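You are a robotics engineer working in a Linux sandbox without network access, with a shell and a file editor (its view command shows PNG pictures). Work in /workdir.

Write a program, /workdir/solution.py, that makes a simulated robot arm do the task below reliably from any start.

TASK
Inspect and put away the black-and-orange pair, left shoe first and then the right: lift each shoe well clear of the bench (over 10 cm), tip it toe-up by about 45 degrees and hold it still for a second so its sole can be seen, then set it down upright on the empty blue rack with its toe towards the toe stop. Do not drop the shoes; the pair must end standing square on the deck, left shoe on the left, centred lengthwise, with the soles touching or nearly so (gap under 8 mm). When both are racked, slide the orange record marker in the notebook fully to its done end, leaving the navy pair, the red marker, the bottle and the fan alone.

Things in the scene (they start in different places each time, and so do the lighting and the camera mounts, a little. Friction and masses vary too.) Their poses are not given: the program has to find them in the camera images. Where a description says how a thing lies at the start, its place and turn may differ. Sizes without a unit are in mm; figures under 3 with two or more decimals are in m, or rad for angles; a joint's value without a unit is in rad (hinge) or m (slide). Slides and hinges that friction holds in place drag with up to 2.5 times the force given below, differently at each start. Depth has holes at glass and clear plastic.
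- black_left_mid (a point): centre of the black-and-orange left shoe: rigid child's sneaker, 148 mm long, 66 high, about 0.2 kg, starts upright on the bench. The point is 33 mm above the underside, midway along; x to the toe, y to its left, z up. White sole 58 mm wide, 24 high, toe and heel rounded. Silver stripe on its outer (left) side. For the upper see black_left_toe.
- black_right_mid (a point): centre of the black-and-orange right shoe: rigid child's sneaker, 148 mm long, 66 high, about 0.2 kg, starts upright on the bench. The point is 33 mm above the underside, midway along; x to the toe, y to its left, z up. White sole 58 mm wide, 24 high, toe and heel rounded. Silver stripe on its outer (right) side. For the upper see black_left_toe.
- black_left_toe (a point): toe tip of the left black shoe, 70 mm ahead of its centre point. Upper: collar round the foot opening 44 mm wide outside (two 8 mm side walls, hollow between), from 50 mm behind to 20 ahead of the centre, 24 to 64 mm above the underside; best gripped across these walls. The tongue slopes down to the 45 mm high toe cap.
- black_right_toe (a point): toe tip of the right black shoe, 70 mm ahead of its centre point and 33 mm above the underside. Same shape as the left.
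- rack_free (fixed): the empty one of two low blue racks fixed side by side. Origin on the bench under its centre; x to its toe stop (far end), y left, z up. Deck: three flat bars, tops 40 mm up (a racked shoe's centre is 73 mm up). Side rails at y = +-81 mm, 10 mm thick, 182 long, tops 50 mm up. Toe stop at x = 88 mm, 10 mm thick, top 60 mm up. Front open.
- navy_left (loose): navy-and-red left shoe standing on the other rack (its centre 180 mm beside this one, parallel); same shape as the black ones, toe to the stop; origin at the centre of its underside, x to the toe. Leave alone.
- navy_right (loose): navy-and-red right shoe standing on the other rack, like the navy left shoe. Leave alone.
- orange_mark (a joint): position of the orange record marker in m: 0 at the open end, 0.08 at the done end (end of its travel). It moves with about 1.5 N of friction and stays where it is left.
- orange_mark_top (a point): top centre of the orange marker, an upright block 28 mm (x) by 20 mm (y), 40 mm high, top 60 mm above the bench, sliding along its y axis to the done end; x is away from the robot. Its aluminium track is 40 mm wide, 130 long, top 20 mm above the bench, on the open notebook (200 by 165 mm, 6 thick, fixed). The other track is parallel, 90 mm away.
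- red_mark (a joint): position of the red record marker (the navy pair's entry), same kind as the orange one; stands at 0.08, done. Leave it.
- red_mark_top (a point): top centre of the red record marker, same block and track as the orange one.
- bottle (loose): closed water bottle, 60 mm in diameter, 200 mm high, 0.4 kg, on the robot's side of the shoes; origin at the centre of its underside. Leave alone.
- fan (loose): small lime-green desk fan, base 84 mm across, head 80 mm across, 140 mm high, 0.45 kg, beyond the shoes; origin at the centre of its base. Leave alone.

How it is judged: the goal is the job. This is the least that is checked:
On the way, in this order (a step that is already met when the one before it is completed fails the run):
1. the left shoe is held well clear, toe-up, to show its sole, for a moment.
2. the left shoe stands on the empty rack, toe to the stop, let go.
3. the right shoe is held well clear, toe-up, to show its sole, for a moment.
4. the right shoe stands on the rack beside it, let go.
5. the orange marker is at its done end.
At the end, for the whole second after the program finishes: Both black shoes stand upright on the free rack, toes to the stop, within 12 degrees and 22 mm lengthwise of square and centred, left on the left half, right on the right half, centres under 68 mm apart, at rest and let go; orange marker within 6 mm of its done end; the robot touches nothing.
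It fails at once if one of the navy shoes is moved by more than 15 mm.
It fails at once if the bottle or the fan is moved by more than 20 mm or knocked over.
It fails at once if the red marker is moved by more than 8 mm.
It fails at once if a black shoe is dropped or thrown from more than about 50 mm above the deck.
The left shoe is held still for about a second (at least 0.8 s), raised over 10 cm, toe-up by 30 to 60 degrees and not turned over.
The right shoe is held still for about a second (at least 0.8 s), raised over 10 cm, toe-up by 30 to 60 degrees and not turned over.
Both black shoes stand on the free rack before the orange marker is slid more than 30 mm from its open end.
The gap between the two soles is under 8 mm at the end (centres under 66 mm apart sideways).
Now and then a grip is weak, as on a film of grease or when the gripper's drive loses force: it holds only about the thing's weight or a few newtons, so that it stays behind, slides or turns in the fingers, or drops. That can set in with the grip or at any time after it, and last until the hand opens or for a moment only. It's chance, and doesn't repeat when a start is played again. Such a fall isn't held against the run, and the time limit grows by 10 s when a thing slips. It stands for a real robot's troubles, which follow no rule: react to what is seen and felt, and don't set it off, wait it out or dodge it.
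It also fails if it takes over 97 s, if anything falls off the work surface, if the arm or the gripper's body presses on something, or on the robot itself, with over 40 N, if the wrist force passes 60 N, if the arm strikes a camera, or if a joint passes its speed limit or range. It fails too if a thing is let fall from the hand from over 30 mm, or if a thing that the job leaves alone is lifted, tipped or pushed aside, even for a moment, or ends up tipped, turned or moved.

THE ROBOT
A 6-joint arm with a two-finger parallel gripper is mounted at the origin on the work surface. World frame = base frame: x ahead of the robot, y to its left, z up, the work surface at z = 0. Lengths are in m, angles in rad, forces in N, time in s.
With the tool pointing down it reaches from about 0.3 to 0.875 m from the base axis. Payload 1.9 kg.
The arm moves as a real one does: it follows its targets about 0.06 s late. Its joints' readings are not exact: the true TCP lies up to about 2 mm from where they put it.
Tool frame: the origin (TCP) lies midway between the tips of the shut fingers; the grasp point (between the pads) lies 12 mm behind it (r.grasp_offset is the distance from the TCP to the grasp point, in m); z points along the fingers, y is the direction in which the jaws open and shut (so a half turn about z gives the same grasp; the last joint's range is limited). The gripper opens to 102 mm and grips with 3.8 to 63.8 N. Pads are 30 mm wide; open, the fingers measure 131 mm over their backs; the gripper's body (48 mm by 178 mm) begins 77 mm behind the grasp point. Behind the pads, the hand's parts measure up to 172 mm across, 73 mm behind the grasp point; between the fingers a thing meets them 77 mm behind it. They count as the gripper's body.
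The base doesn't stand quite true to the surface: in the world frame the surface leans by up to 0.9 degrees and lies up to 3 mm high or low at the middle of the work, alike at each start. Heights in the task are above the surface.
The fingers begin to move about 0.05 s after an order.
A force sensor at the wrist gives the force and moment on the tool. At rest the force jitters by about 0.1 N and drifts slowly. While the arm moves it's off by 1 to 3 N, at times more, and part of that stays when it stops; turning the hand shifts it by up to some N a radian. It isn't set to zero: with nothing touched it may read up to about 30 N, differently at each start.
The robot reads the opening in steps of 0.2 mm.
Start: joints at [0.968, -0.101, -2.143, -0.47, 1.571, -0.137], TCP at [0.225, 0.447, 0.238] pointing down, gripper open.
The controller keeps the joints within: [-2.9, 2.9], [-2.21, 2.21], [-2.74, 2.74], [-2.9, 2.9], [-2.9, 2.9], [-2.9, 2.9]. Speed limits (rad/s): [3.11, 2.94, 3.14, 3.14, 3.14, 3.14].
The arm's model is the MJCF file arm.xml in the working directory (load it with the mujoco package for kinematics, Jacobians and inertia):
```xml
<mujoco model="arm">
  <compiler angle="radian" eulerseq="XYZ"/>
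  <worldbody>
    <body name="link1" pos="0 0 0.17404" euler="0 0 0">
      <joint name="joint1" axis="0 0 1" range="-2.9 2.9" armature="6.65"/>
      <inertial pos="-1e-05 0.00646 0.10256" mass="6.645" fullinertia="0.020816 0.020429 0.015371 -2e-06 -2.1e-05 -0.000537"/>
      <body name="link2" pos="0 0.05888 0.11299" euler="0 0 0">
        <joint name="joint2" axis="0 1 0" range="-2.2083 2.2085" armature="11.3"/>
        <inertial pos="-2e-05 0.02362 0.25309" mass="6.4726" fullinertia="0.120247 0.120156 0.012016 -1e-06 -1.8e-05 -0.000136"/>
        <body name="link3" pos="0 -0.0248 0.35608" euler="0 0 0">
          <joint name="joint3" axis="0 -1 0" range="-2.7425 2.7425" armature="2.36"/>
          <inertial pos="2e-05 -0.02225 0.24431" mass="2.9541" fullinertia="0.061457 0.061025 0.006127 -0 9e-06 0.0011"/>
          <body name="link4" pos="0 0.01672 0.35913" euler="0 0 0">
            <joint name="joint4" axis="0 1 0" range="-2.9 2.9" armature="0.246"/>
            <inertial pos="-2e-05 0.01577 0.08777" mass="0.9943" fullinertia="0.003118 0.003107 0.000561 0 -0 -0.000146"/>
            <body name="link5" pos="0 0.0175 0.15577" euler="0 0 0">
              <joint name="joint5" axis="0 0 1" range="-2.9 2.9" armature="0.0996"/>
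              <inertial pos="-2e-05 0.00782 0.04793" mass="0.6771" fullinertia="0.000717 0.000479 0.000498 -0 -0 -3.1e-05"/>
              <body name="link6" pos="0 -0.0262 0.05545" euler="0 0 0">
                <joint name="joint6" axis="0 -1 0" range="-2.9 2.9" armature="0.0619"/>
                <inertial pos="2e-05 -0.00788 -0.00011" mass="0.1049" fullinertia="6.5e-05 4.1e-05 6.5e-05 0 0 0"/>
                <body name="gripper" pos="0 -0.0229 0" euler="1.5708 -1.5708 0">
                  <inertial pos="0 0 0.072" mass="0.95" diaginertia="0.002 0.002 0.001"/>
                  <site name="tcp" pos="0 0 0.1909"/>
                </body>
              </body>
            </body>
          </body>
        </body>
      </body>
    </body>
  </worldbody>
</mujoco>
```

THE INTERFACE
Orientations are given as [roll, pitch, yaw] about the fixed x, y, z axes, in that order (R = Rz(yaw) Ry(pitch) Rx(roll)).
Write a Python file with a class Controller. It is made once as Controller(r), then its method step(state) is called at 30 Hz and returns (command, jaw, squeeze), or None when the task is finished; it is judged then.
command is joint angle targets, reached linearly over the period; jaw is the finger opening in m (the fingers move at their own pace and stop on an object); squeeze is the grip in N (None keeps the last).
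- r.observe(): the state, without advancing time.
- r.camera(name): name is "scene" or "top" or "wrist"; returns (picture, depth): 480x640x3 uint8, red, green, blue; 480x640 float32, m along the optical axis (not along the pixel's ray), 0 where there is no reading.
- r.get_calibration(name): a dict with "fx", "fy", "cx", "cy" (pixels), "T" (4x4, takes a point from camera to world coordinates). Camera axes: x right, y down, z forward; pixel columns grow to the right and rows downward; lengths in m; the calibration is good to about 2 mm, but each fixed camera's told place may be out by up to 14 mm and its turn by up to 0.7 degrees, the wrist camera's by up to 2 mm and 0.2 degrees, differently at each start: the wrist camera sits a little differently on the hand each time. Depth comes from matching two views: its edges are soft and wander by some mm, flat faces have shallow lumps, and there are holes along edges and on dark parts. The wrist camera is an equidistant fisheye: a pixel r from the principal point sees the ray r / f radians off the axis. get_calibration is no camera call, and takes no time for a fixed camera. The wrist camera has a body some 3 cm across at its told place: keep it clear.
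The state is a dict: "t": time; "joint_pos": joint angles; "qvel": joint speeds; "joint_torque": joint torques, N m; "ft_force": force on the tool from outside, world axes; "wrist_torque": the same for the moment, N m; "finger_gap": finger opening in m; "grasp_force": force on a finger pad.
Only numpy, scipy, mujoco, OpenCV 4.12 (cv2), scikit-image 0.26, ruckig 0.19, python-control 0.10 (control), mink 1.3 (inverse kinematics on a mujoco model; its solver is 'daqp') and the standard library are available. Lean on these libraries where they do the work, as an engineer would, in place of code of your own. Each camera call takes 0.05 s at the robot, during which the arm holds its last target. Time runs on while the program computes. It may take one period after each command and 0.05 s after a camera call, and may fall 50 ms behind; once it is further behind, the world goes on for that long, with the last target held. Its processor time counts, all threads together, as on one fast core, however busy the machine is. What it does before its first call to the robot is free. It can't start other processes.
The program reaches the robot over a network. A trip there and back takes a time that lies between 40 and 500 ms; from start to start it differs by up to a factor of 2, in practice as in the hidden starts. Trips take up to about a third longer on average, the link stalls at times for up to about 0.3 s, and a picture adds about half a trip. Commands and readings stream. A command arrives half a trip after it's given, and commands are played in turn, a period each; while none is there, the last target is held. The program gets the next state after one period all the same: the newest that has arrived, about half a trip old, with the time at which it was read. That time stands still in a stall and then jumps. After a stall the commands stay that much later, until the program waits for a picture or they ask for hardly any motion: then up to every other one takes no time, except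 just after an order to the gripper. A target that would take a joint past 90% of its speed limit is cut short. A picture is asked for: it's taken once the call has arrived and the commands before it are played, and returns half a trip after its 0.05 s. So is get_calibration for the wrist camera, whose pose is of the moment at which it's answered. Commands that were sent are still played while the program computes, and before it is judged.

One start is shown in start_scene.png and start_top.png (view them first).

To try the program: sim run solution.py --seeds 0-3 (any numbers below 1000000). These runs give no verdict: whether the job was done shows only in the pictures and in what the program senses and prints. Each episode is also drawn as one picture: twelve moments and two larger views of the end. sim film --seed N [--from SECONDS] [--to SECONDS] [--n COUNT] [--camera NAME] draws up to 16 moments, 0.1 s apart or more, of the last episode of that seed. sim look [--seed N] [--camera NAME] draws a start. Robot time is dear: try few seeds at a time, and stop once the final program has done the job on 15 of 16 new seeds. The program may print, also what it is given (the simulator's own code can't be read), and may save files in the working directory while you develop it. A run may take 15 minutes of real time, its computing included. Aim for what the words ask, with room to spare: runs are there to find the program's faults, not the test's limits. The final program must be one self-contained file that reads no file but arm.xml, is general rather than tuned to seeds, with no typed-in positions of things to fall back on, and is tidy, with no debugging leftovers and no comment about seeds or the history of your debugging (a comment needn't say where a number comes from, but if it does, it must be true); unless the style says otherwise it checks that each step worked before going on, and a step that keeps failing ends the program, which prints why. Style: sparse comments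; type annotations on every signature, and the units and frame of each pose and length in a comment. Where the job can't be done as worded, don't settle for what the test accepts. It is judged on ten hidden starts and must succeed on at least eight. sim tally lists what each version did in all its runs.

```bash
cd /workdir; ls -la; cat arm.xml | head -5; sim --help; nproc
```

View /workdir/start_scene.png

View /workdir/start_top.png

```text
total 872
drwxr-xr-x  3 agent agent   4096 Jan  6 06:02 .
drwxr-xr-x 23 root  root    4096 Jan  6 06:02 ..
-rw-r--r--  1 agent agent   2091 Jan  1  1970 arm.xml
drwxr-xr-x  2 agent agent   4096 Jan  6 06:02 pics
-rw-r--r--  1 agent agent 434179 Jan  1  1970 start_scene.png
-rw-r--r--  1 agent agent 435845 Jan  1  1970 start_top.png
<mujoco model="arm">
  <compiler angle="radian" eulerseq="XYZ"/>
  <worldbody>
    <body name="link1" pos="0 0 0.17404" euler="0 0 0">
      <joint name="joint1" axis="0 0 1" range="-2.9 2.9" armature="6.65"/>
usage: sim [-h] {run,look,film,tally} ...

positional arguments:
  {run,look,film,tally}

options:
  -h, --help            show this help message and exit
4
```

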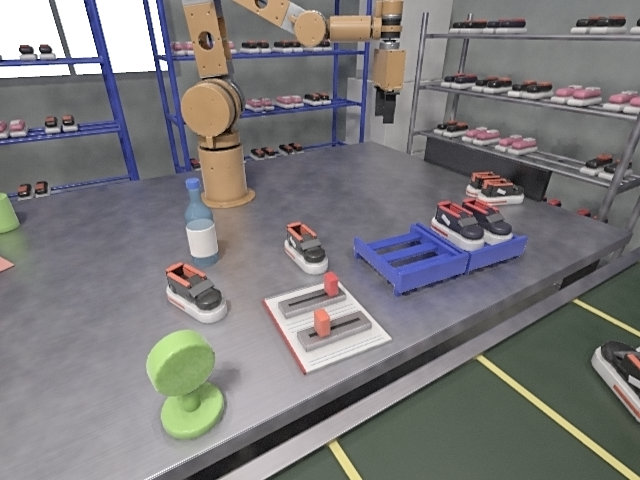

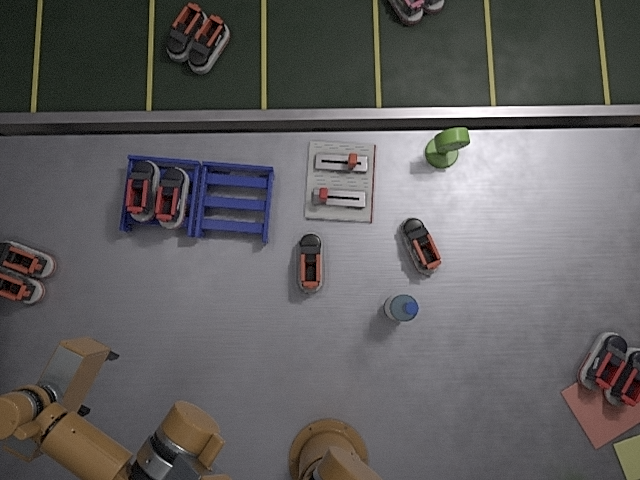

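```bash
cd /workdir; for c in run look film tally; do sim $c --help; done; ls pics; for s in 1 2 3 4 5 6; do sim look --seed $s --camera top; done; sim look --seed 0 --camera wrist; ls pics
```

```text
usage: sim run [-h] [--seeds SEEDS] [--film] program

positional arguments:
  program

options:
  -h, --help     show this help message and exit
  --seeds SEEDS
  --film
usage: sim look [-h] [--seed SEED] [--camera CAMERA]

options:
  -h, --help       show this help message and exit
  --seed SEED
  --camera CAMERA
usage: sim film [-h] [--seed SEED] [--from START] [--to STOP] [--n N]
                [--camera CAMERA]

options:
  -h, --help       show this help message and exit
  --seed SEED
  --from START
  --to STOP
  --n N
  --camera CAMERA
usage: sim tally [-h] [program]

positional arguments:
  program

options:
  -h, --help  show this help message and exit
picture: /workdir/pics/look_1.png
picture: /workdir/pics/look_2.png
picture: /workdir/pics/look_3.png
picture: /workdir/pics/look_4.png
picture: /workdir/pics/look_5.png
picture: /workdir/pics/look_6.png
picture: /workdir/pics/look_7.png
look_1.png
look_2.png
look_3.png
look_4.png
look_5.png
look_6.png
look_7.png
```

```bash
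cd /workdir; python -c "
import cv2,numpy as np
I=[cv2.imread(f'pics/look_{i}.png') for i in range(1,8)]
print([i.shape for i in I])
cv2.imwrite('m.png',np.vstack([np.hstack(I[0:2]),np.hstack(I[2:4]),np.hstack(I[4:6])]))"
```

View /workdir/m.png

View /workdir/pics/look_7.png

```text
[(480, 640, 3), (480, 640, 3), (480, 640, 3), (480, 640, 3), (480, 640, 3), (480, 640, 3), (480, 640, 3)]
```

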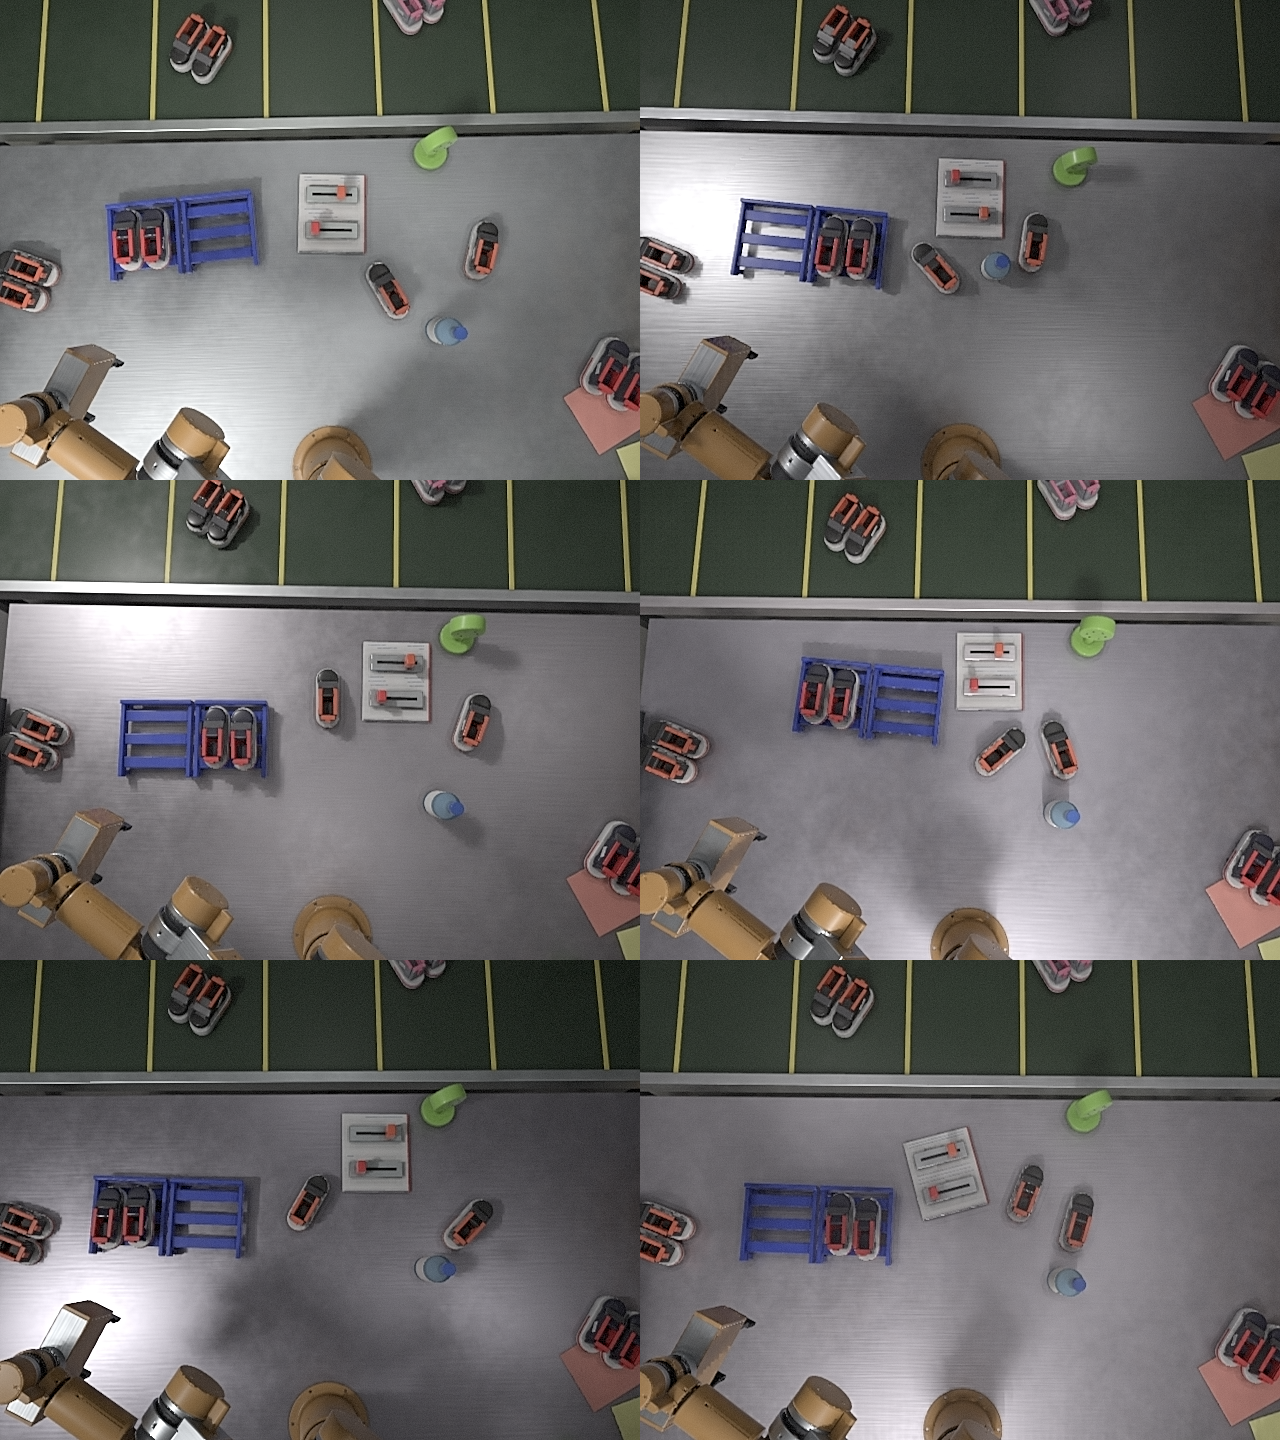

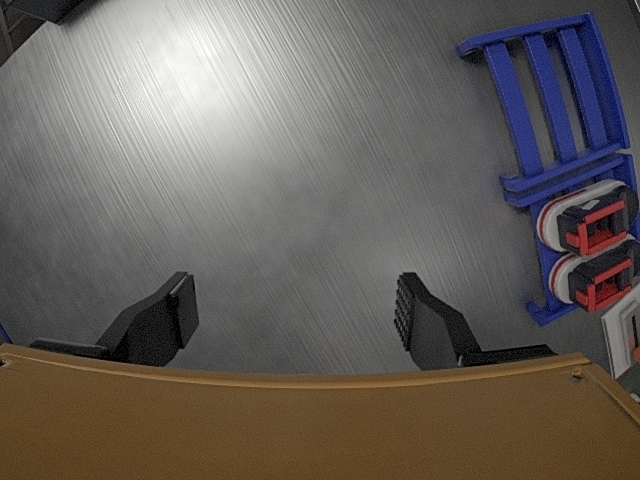

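```bash
cd /workdir; mkdir -p data; cat > collect.py <<'E'
import numpy as np, mujoco, pickle, time, os
from scipy.spatial.transform import Rotation as Rot
m=mujoco.MjModel.from_xml_path('arm.xml'); d=mujoco.MjData(m)
def fk(q):
    d.qpos[:]=q; mujoco.mj_kinematics(m,d); mujoco.mj_comPos(m,d)
    return d.site_xpos[0].copy(), d.site_xmat[0].reshape(3,3).copy()
def ik(p,R,q):
    q=q.copy()
    for i in range(100):
        a,B=fk(q); e=np.r_[p-a,Rot.from_matrix(R@B.T).as_rotvec()]
        J=np.zeros((6,6)); mujoco.mj_jacSite(m,d,J[:3],J[3:],0)
        q+=np.clip(np.linalg.solve(J.T@J+1e-5*np.eye(6),J.T@e),-.2,.2)
    return q
class Controller:
    def __init__(s,r):
        s.r=r; s.g=s.run()
    def step(s,st):
        s.st=st; return next(s.g,None)
    def snap(s,n):
        t=s.st['t']; a,b=s.r.camera(n); c=s.r.get_calibration(n); o=s.r.observe()
        print(n,t,o['t'])
        s.D.append((n,a,b,c,o))
    def run(s):
        s.D=[]; q=np.array(s.st['joint_pos']); print(s.st, fk(q))
        for n in ['top','scene','wrist']: s.snap(n)
        p,R=fk(q); T=s.D[-1][3]['T']; print(s.D[-1][3]); print(R.T@(np.array(T)[:3,3]-p), R.T@np.array(T)[:3,:3])
        for P in [(.5,.3,.25),(.5,.0,.28),(.45,-.25,.28)]:
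            c=R.T@(np.array(T)[:3,3]-p)
            R1=np.diag([1.,-1,-1]) if c[0]>0 else np.diag([-1.,1,-1])
            q1=ik(np.array(P),R1,q); print(q1)
            for i in range(60):
                u=(i+1)/60; yield q+(q1-q)*(3*u*u-2*u**3),.102,20
            q=q1
            for i in range(8): yield q,.102,20
            s.snap('wrist')
        pickle.dump(s.D,open(f'data/c_{time.time_ns()}.pkl','wb'))
E
sim run collect.py --seeds 2; ls data
```

```text
seed 2: ran (9.4 s)
  peaks (forces smoothed over 0.04 s; joint_speed as a share of its limit): {'wrist_N': 0.62, 'joint_speed': 0.14}
  printed:
    {'t': 0.0, 'joint_pos': array([ 0.96802811, -0.10127783, -2.14340626, -0.46979162,  1.57079067,
           -0.13698029]), 'qvel': array([-0.0002446 , -0.00028905,  0.00075438,  0.00057327,  0.00018957,
           -0.00046319]), 'joint_torque': array([-1.68780923e-01, -1.84589107e+01,  1.93773575e+01, -4.51877256e+00,
           -8.77675112e-03, -8.25156797e-03]), 'ft_force': array([-0.22209759, -1.94440056, -7.92869287]), 'wrist_torque': array([ 0.08127756,  0.10164396, -0.02592364]), 'grasp_force': 0.0, 'finger_gap': 0.10203000000000001} (array([0.22426323, 0.44633861, 0.23788884]), array([[ 4.49129541e-01,  8.93466225e-01, -8.71955863e-04],
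           [ 8.93465346e-01, -4.49130339e-01, -1.27055552e-03],
           [-1.52682028e-03, -2.08418327e-04, -9.99998813e-01]]))
    top 0.0 0.1333
    scene 0.0 0.3
    wrist 0.0 0.5417
    {'fx': 371.64829954431775, 'fy': 371.64829954431775, 'cx': 318.0425723021111, 'cy': 240.7652050592736, 'T': array([[ 8.93242687e-01, -4.33710984e-01, -1.18373497e-01,
             2.69213326e-01],
           [-4.49574669e-01, -8.61925533e-01, -2.34450405e-01,
             5.08680590e-01],
           [-3.45423259e-04,  2.62638836e-01, -9.64894151e-01,
             4.06796980e-01],
           [ 0.00000000e+00,  0.00000000e+00,  0.00000000e+00,
             1.00000000e+00]])}
    [ 0.07563092  0.01212652 -0.16902634] [[-4.97181822e-04 -9.65294012e-01 -2.61165127e-01]
     [ 9.99999867e-01 -4.43947468e-04 -2.62829588e-04]
     [ 1.37764231e-04 -2.61165223e-01  9.65294104e-01]]
    [ 0.42301673  0.11781029 -1.88583888 -0.43285134  1.57079298  0.42301306]
    wrist 2.8083 3.05
    [-0.13702806 -0.15449515 -2.06264553 -0.33735456  1.57079269 -0.13703174]
    wrist 5.3167 5.5583
    [-0.64016825 -0.1101378  -2.02444441 -0.34351248  1.57079338 -0.64017192]
    wrist 7.825 8.0667
seed 2 drawn, picture: /workdir/pics/film_1_2.png
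1 run
c_1799215529361213951.pkl
```

```bash
cd /workdir; cat > v.py <<'E'
import pickle,glob,cv2,numpy as np
np.set_printoptions(precision=4,suppress=True)
D=pickle.load(open(sorted(glob.glob('data/c_*'))[-1],'rb'))
rows=[]
for n,a,b,c,o in D:
    print(n,c)
    v,u=np.mgrid[:480,:640]; x=(u-c['cx'])/c['fx']; y=(v-c['cy'])/c['fy']
    if n=='wrist':
        r=np.hypot(x,y)+1e-9; k=np.tan(r)/r; x=x*k;y=y*k
    P=np.dstack([x*b,y*b,b])@c['T'][:3,:3].T+c['T'][:3,3]
    h=cv2.applyColorMap(np.clip((P[...,2]+.01)/.09*255,0,255).astype('u1'),cv2.COLORMAP_TURBO); h[b==0]=0
    rows.append(np.hstack([a[...,::-1],h]))
cv2.imwrite('m.png',np.vstack(rows[:2]));cv2.imwrite('m2.png',np.vstack(rows[3:]))
E
python v.py
```

View /workdir/m.png

View /workdir/m2.png

View /workdir/pics/film_1_2.png

```text
top {'fx': 492.91067773456587, 'fy': 492.91067773456587, 'cx': 312.7446512318408, 'cy': 238.05902861853727, 'T': array([[ 0.0135, -0.9911,  0.1326,  0.3853],
       [-0.9995, -0.0172, -0.0271,  0.0632],
       [ 0.0292, -0.1321, -0.9908,  1.2301],
       [ 0.    ,  0.    ,  0.    ,  1.    ]])}
scene {'fx': 370.45494797681664, 'fy': 370.45494797681664, 'cx': 314.35425826372506, 'cy': 238.19549171815478, 'T': array([[ 0.5341,  0.4318, -0.7268,  1.1158],
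       [ 0.845 , -0.2979,  0.4441, -0.3265],
       [-0.0247, -0.8514, -0.524 ,  0.4763],
       [ 0.    ,  0.    ,  0.    ,  1.    ]])}
wrist {'fx': 371.64829954431775, 'fy': 371.64829954431775, 'cx': 318.0425723021111, 'cy': 240.7652050592736, 'T': array([[ 0.8932, -0.4337, -0.1184,  0.2692],
       [-0.4496, -0.8619, -0.2345,  0.5087],
       [-0.0003,  0.2626, -0.9649,  0.4068],
       [ 0.    ,  0.    ,  0.    ,  1.    ]])}
wrist {'fx': 371.64829954431775, 'fy': 371.64829954431775, 'cx': 318.0425723021111, 'cy': 240.7652050592736, 'T': array([[-0.0006, -0.9653, -0.2613,  0.5757],
       [-1.    ,  0.0006,  0.0002,  0.2879],
       [-0.0001,  0.2613, -0.9653,  0.4189],
       [ 0.    ,  0.    ,  0.    ,  1.    ]])}
wrist {'fx': 371.64829954431775, 'fy': 371.64829954431775, 'cx': 318.0425723021111, 'cy': 240.7652050592736, 'T': array([[-0.0004, -0.9654, -0.2609,  0.5756],
       [-1.    ,  0.0004,  0.0002, -0.0121],
       [-0.0001,  0.2609, -0.9654,  0.4492],
       [ 0.    ,  0.    ,  0.    ,  1.    ]])}
wrist {'fx': 371.64829954431775, 'fy': 371.64829954431775, 'cx': 318.0425723021111, 'cy': 240.7652050592736, 'T': array([[-0.0005, -0.9653, -0.2613,  0.5256],
       [-1.    ,  0.0004,  0.0004, -0.2622],
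       [-0.0002,  0.2613, -0.9653,  0.449 ],
       [ 0.    ,  0.    ,  0.    ,  1.    ]])}
```

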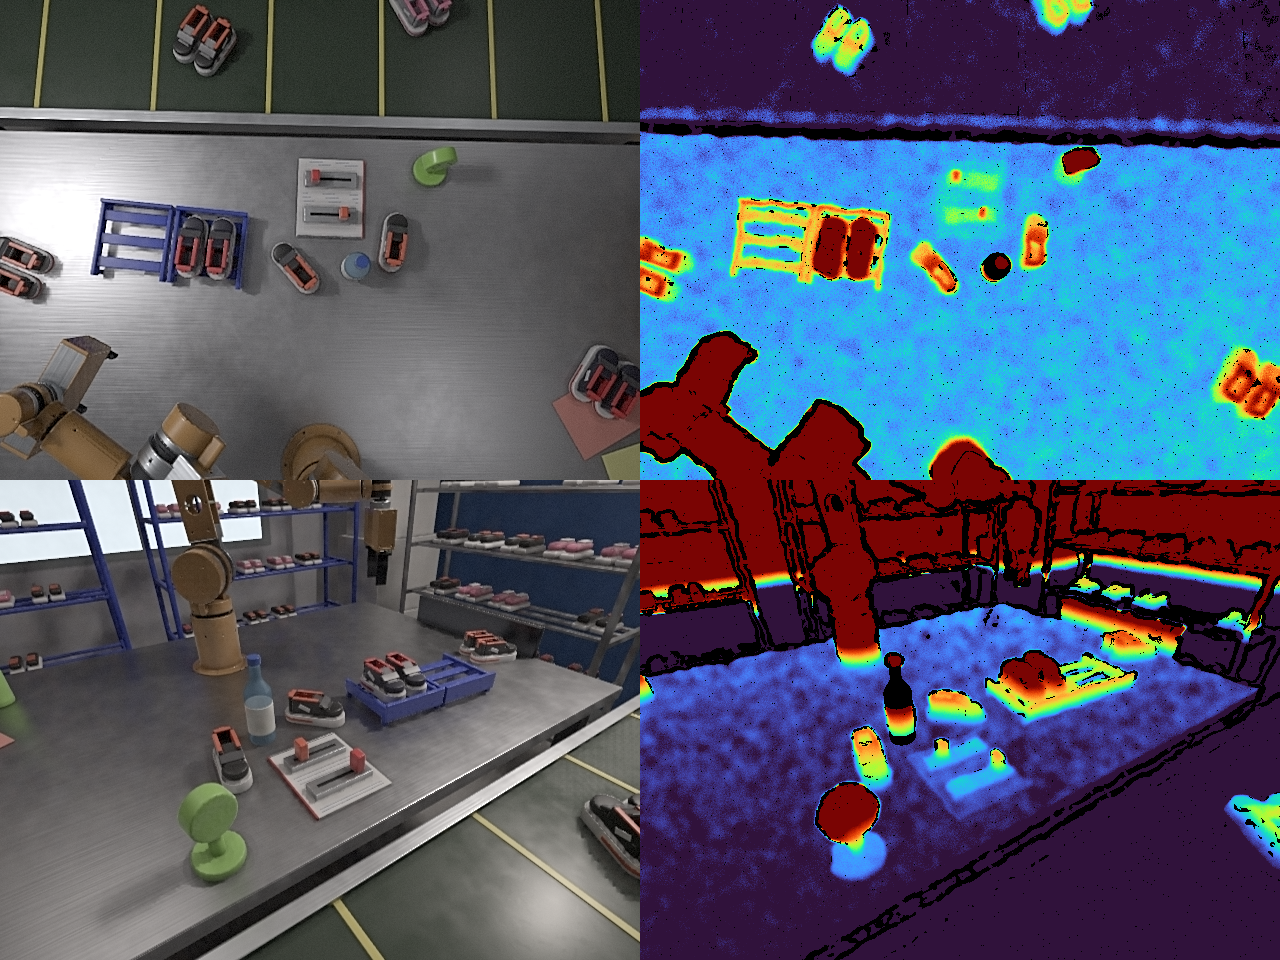

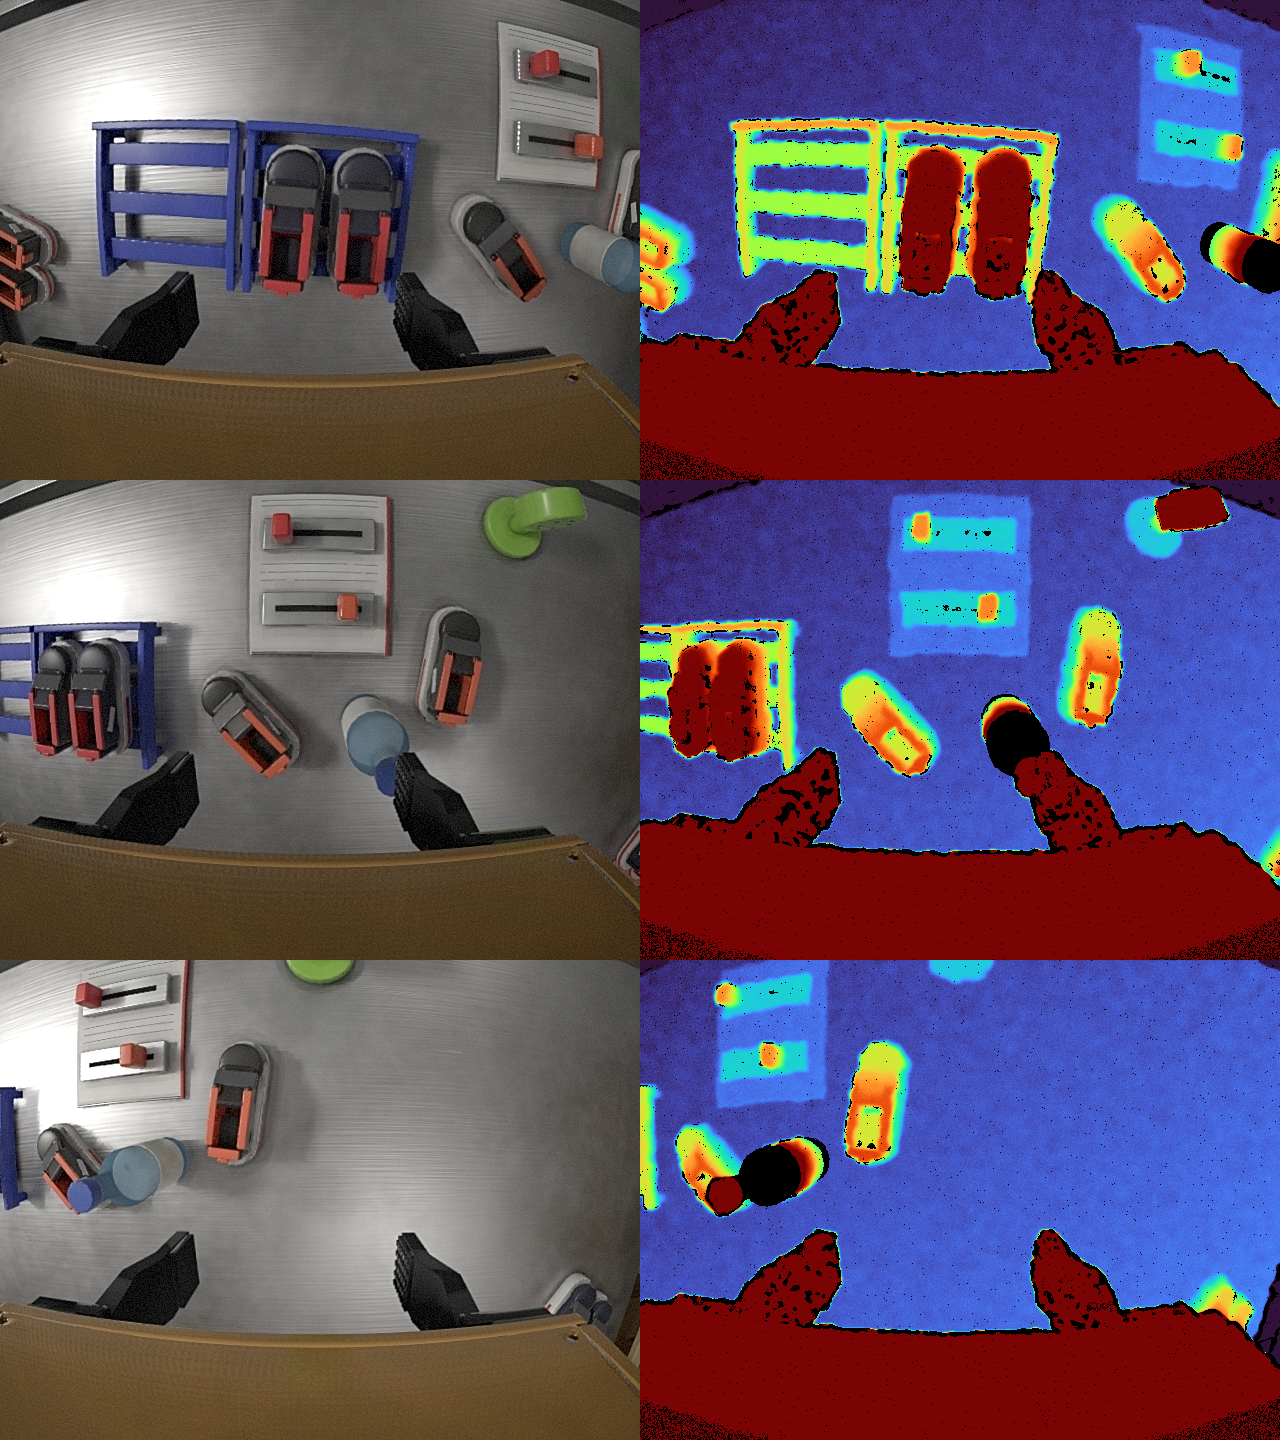

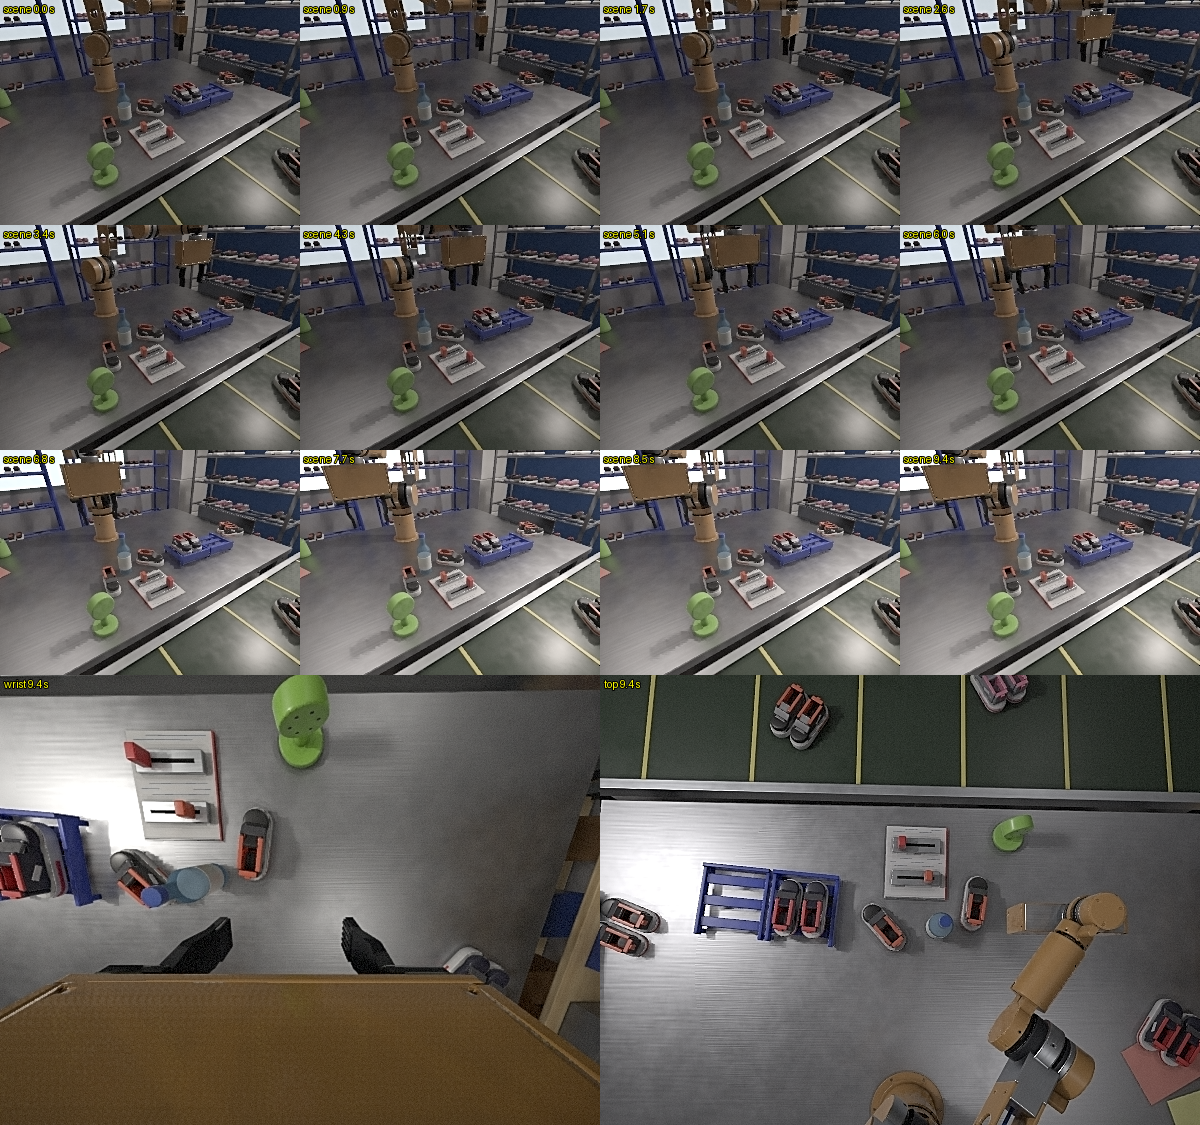

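```bash
cd /workdir; cat > v2.py <<'E'
import pickle,glob,cv2,numpy as np
D=pickle.load(open(sorted(glob.glob('data/c_*'))[-1],'rb'))
def cr(i,x,y,w=80): return cv2.resize(D[i][1][y-w:y+w,x-w:x+w,::-1],(480,480),interpolation=cv2.INTER_CUBIC)
cv2.imwrite('m.png',np.vstack([np.hstack([cr(4,250,240),cr(4,450,190),cr(3,500,250)]),np.hstack([cr(5,240,140),cr(1,232,280,50),cr(1,315,228,50)]),np.hstack([cr(3,330,220),cr(4,320,90),cr(3,170,200,90)])]))
E
python v2.py; for s in 10 11 12 13 14 15 16 17 18 19 20 21; do sim look --seed $s --camera top; done >/dev/null;  python -c "
import cv2,numpy as np
I=[cv2.imread(f'pics/look_{i}.png')[100:400,60:560] for i in range(8,20)]
cv2.imwrite('m2.png',np.vstack([np.hstack(I[k:k+3]) for k in (0,3,6,9)]))"
```

View /workdir/m.png

View /workdir/m2.png

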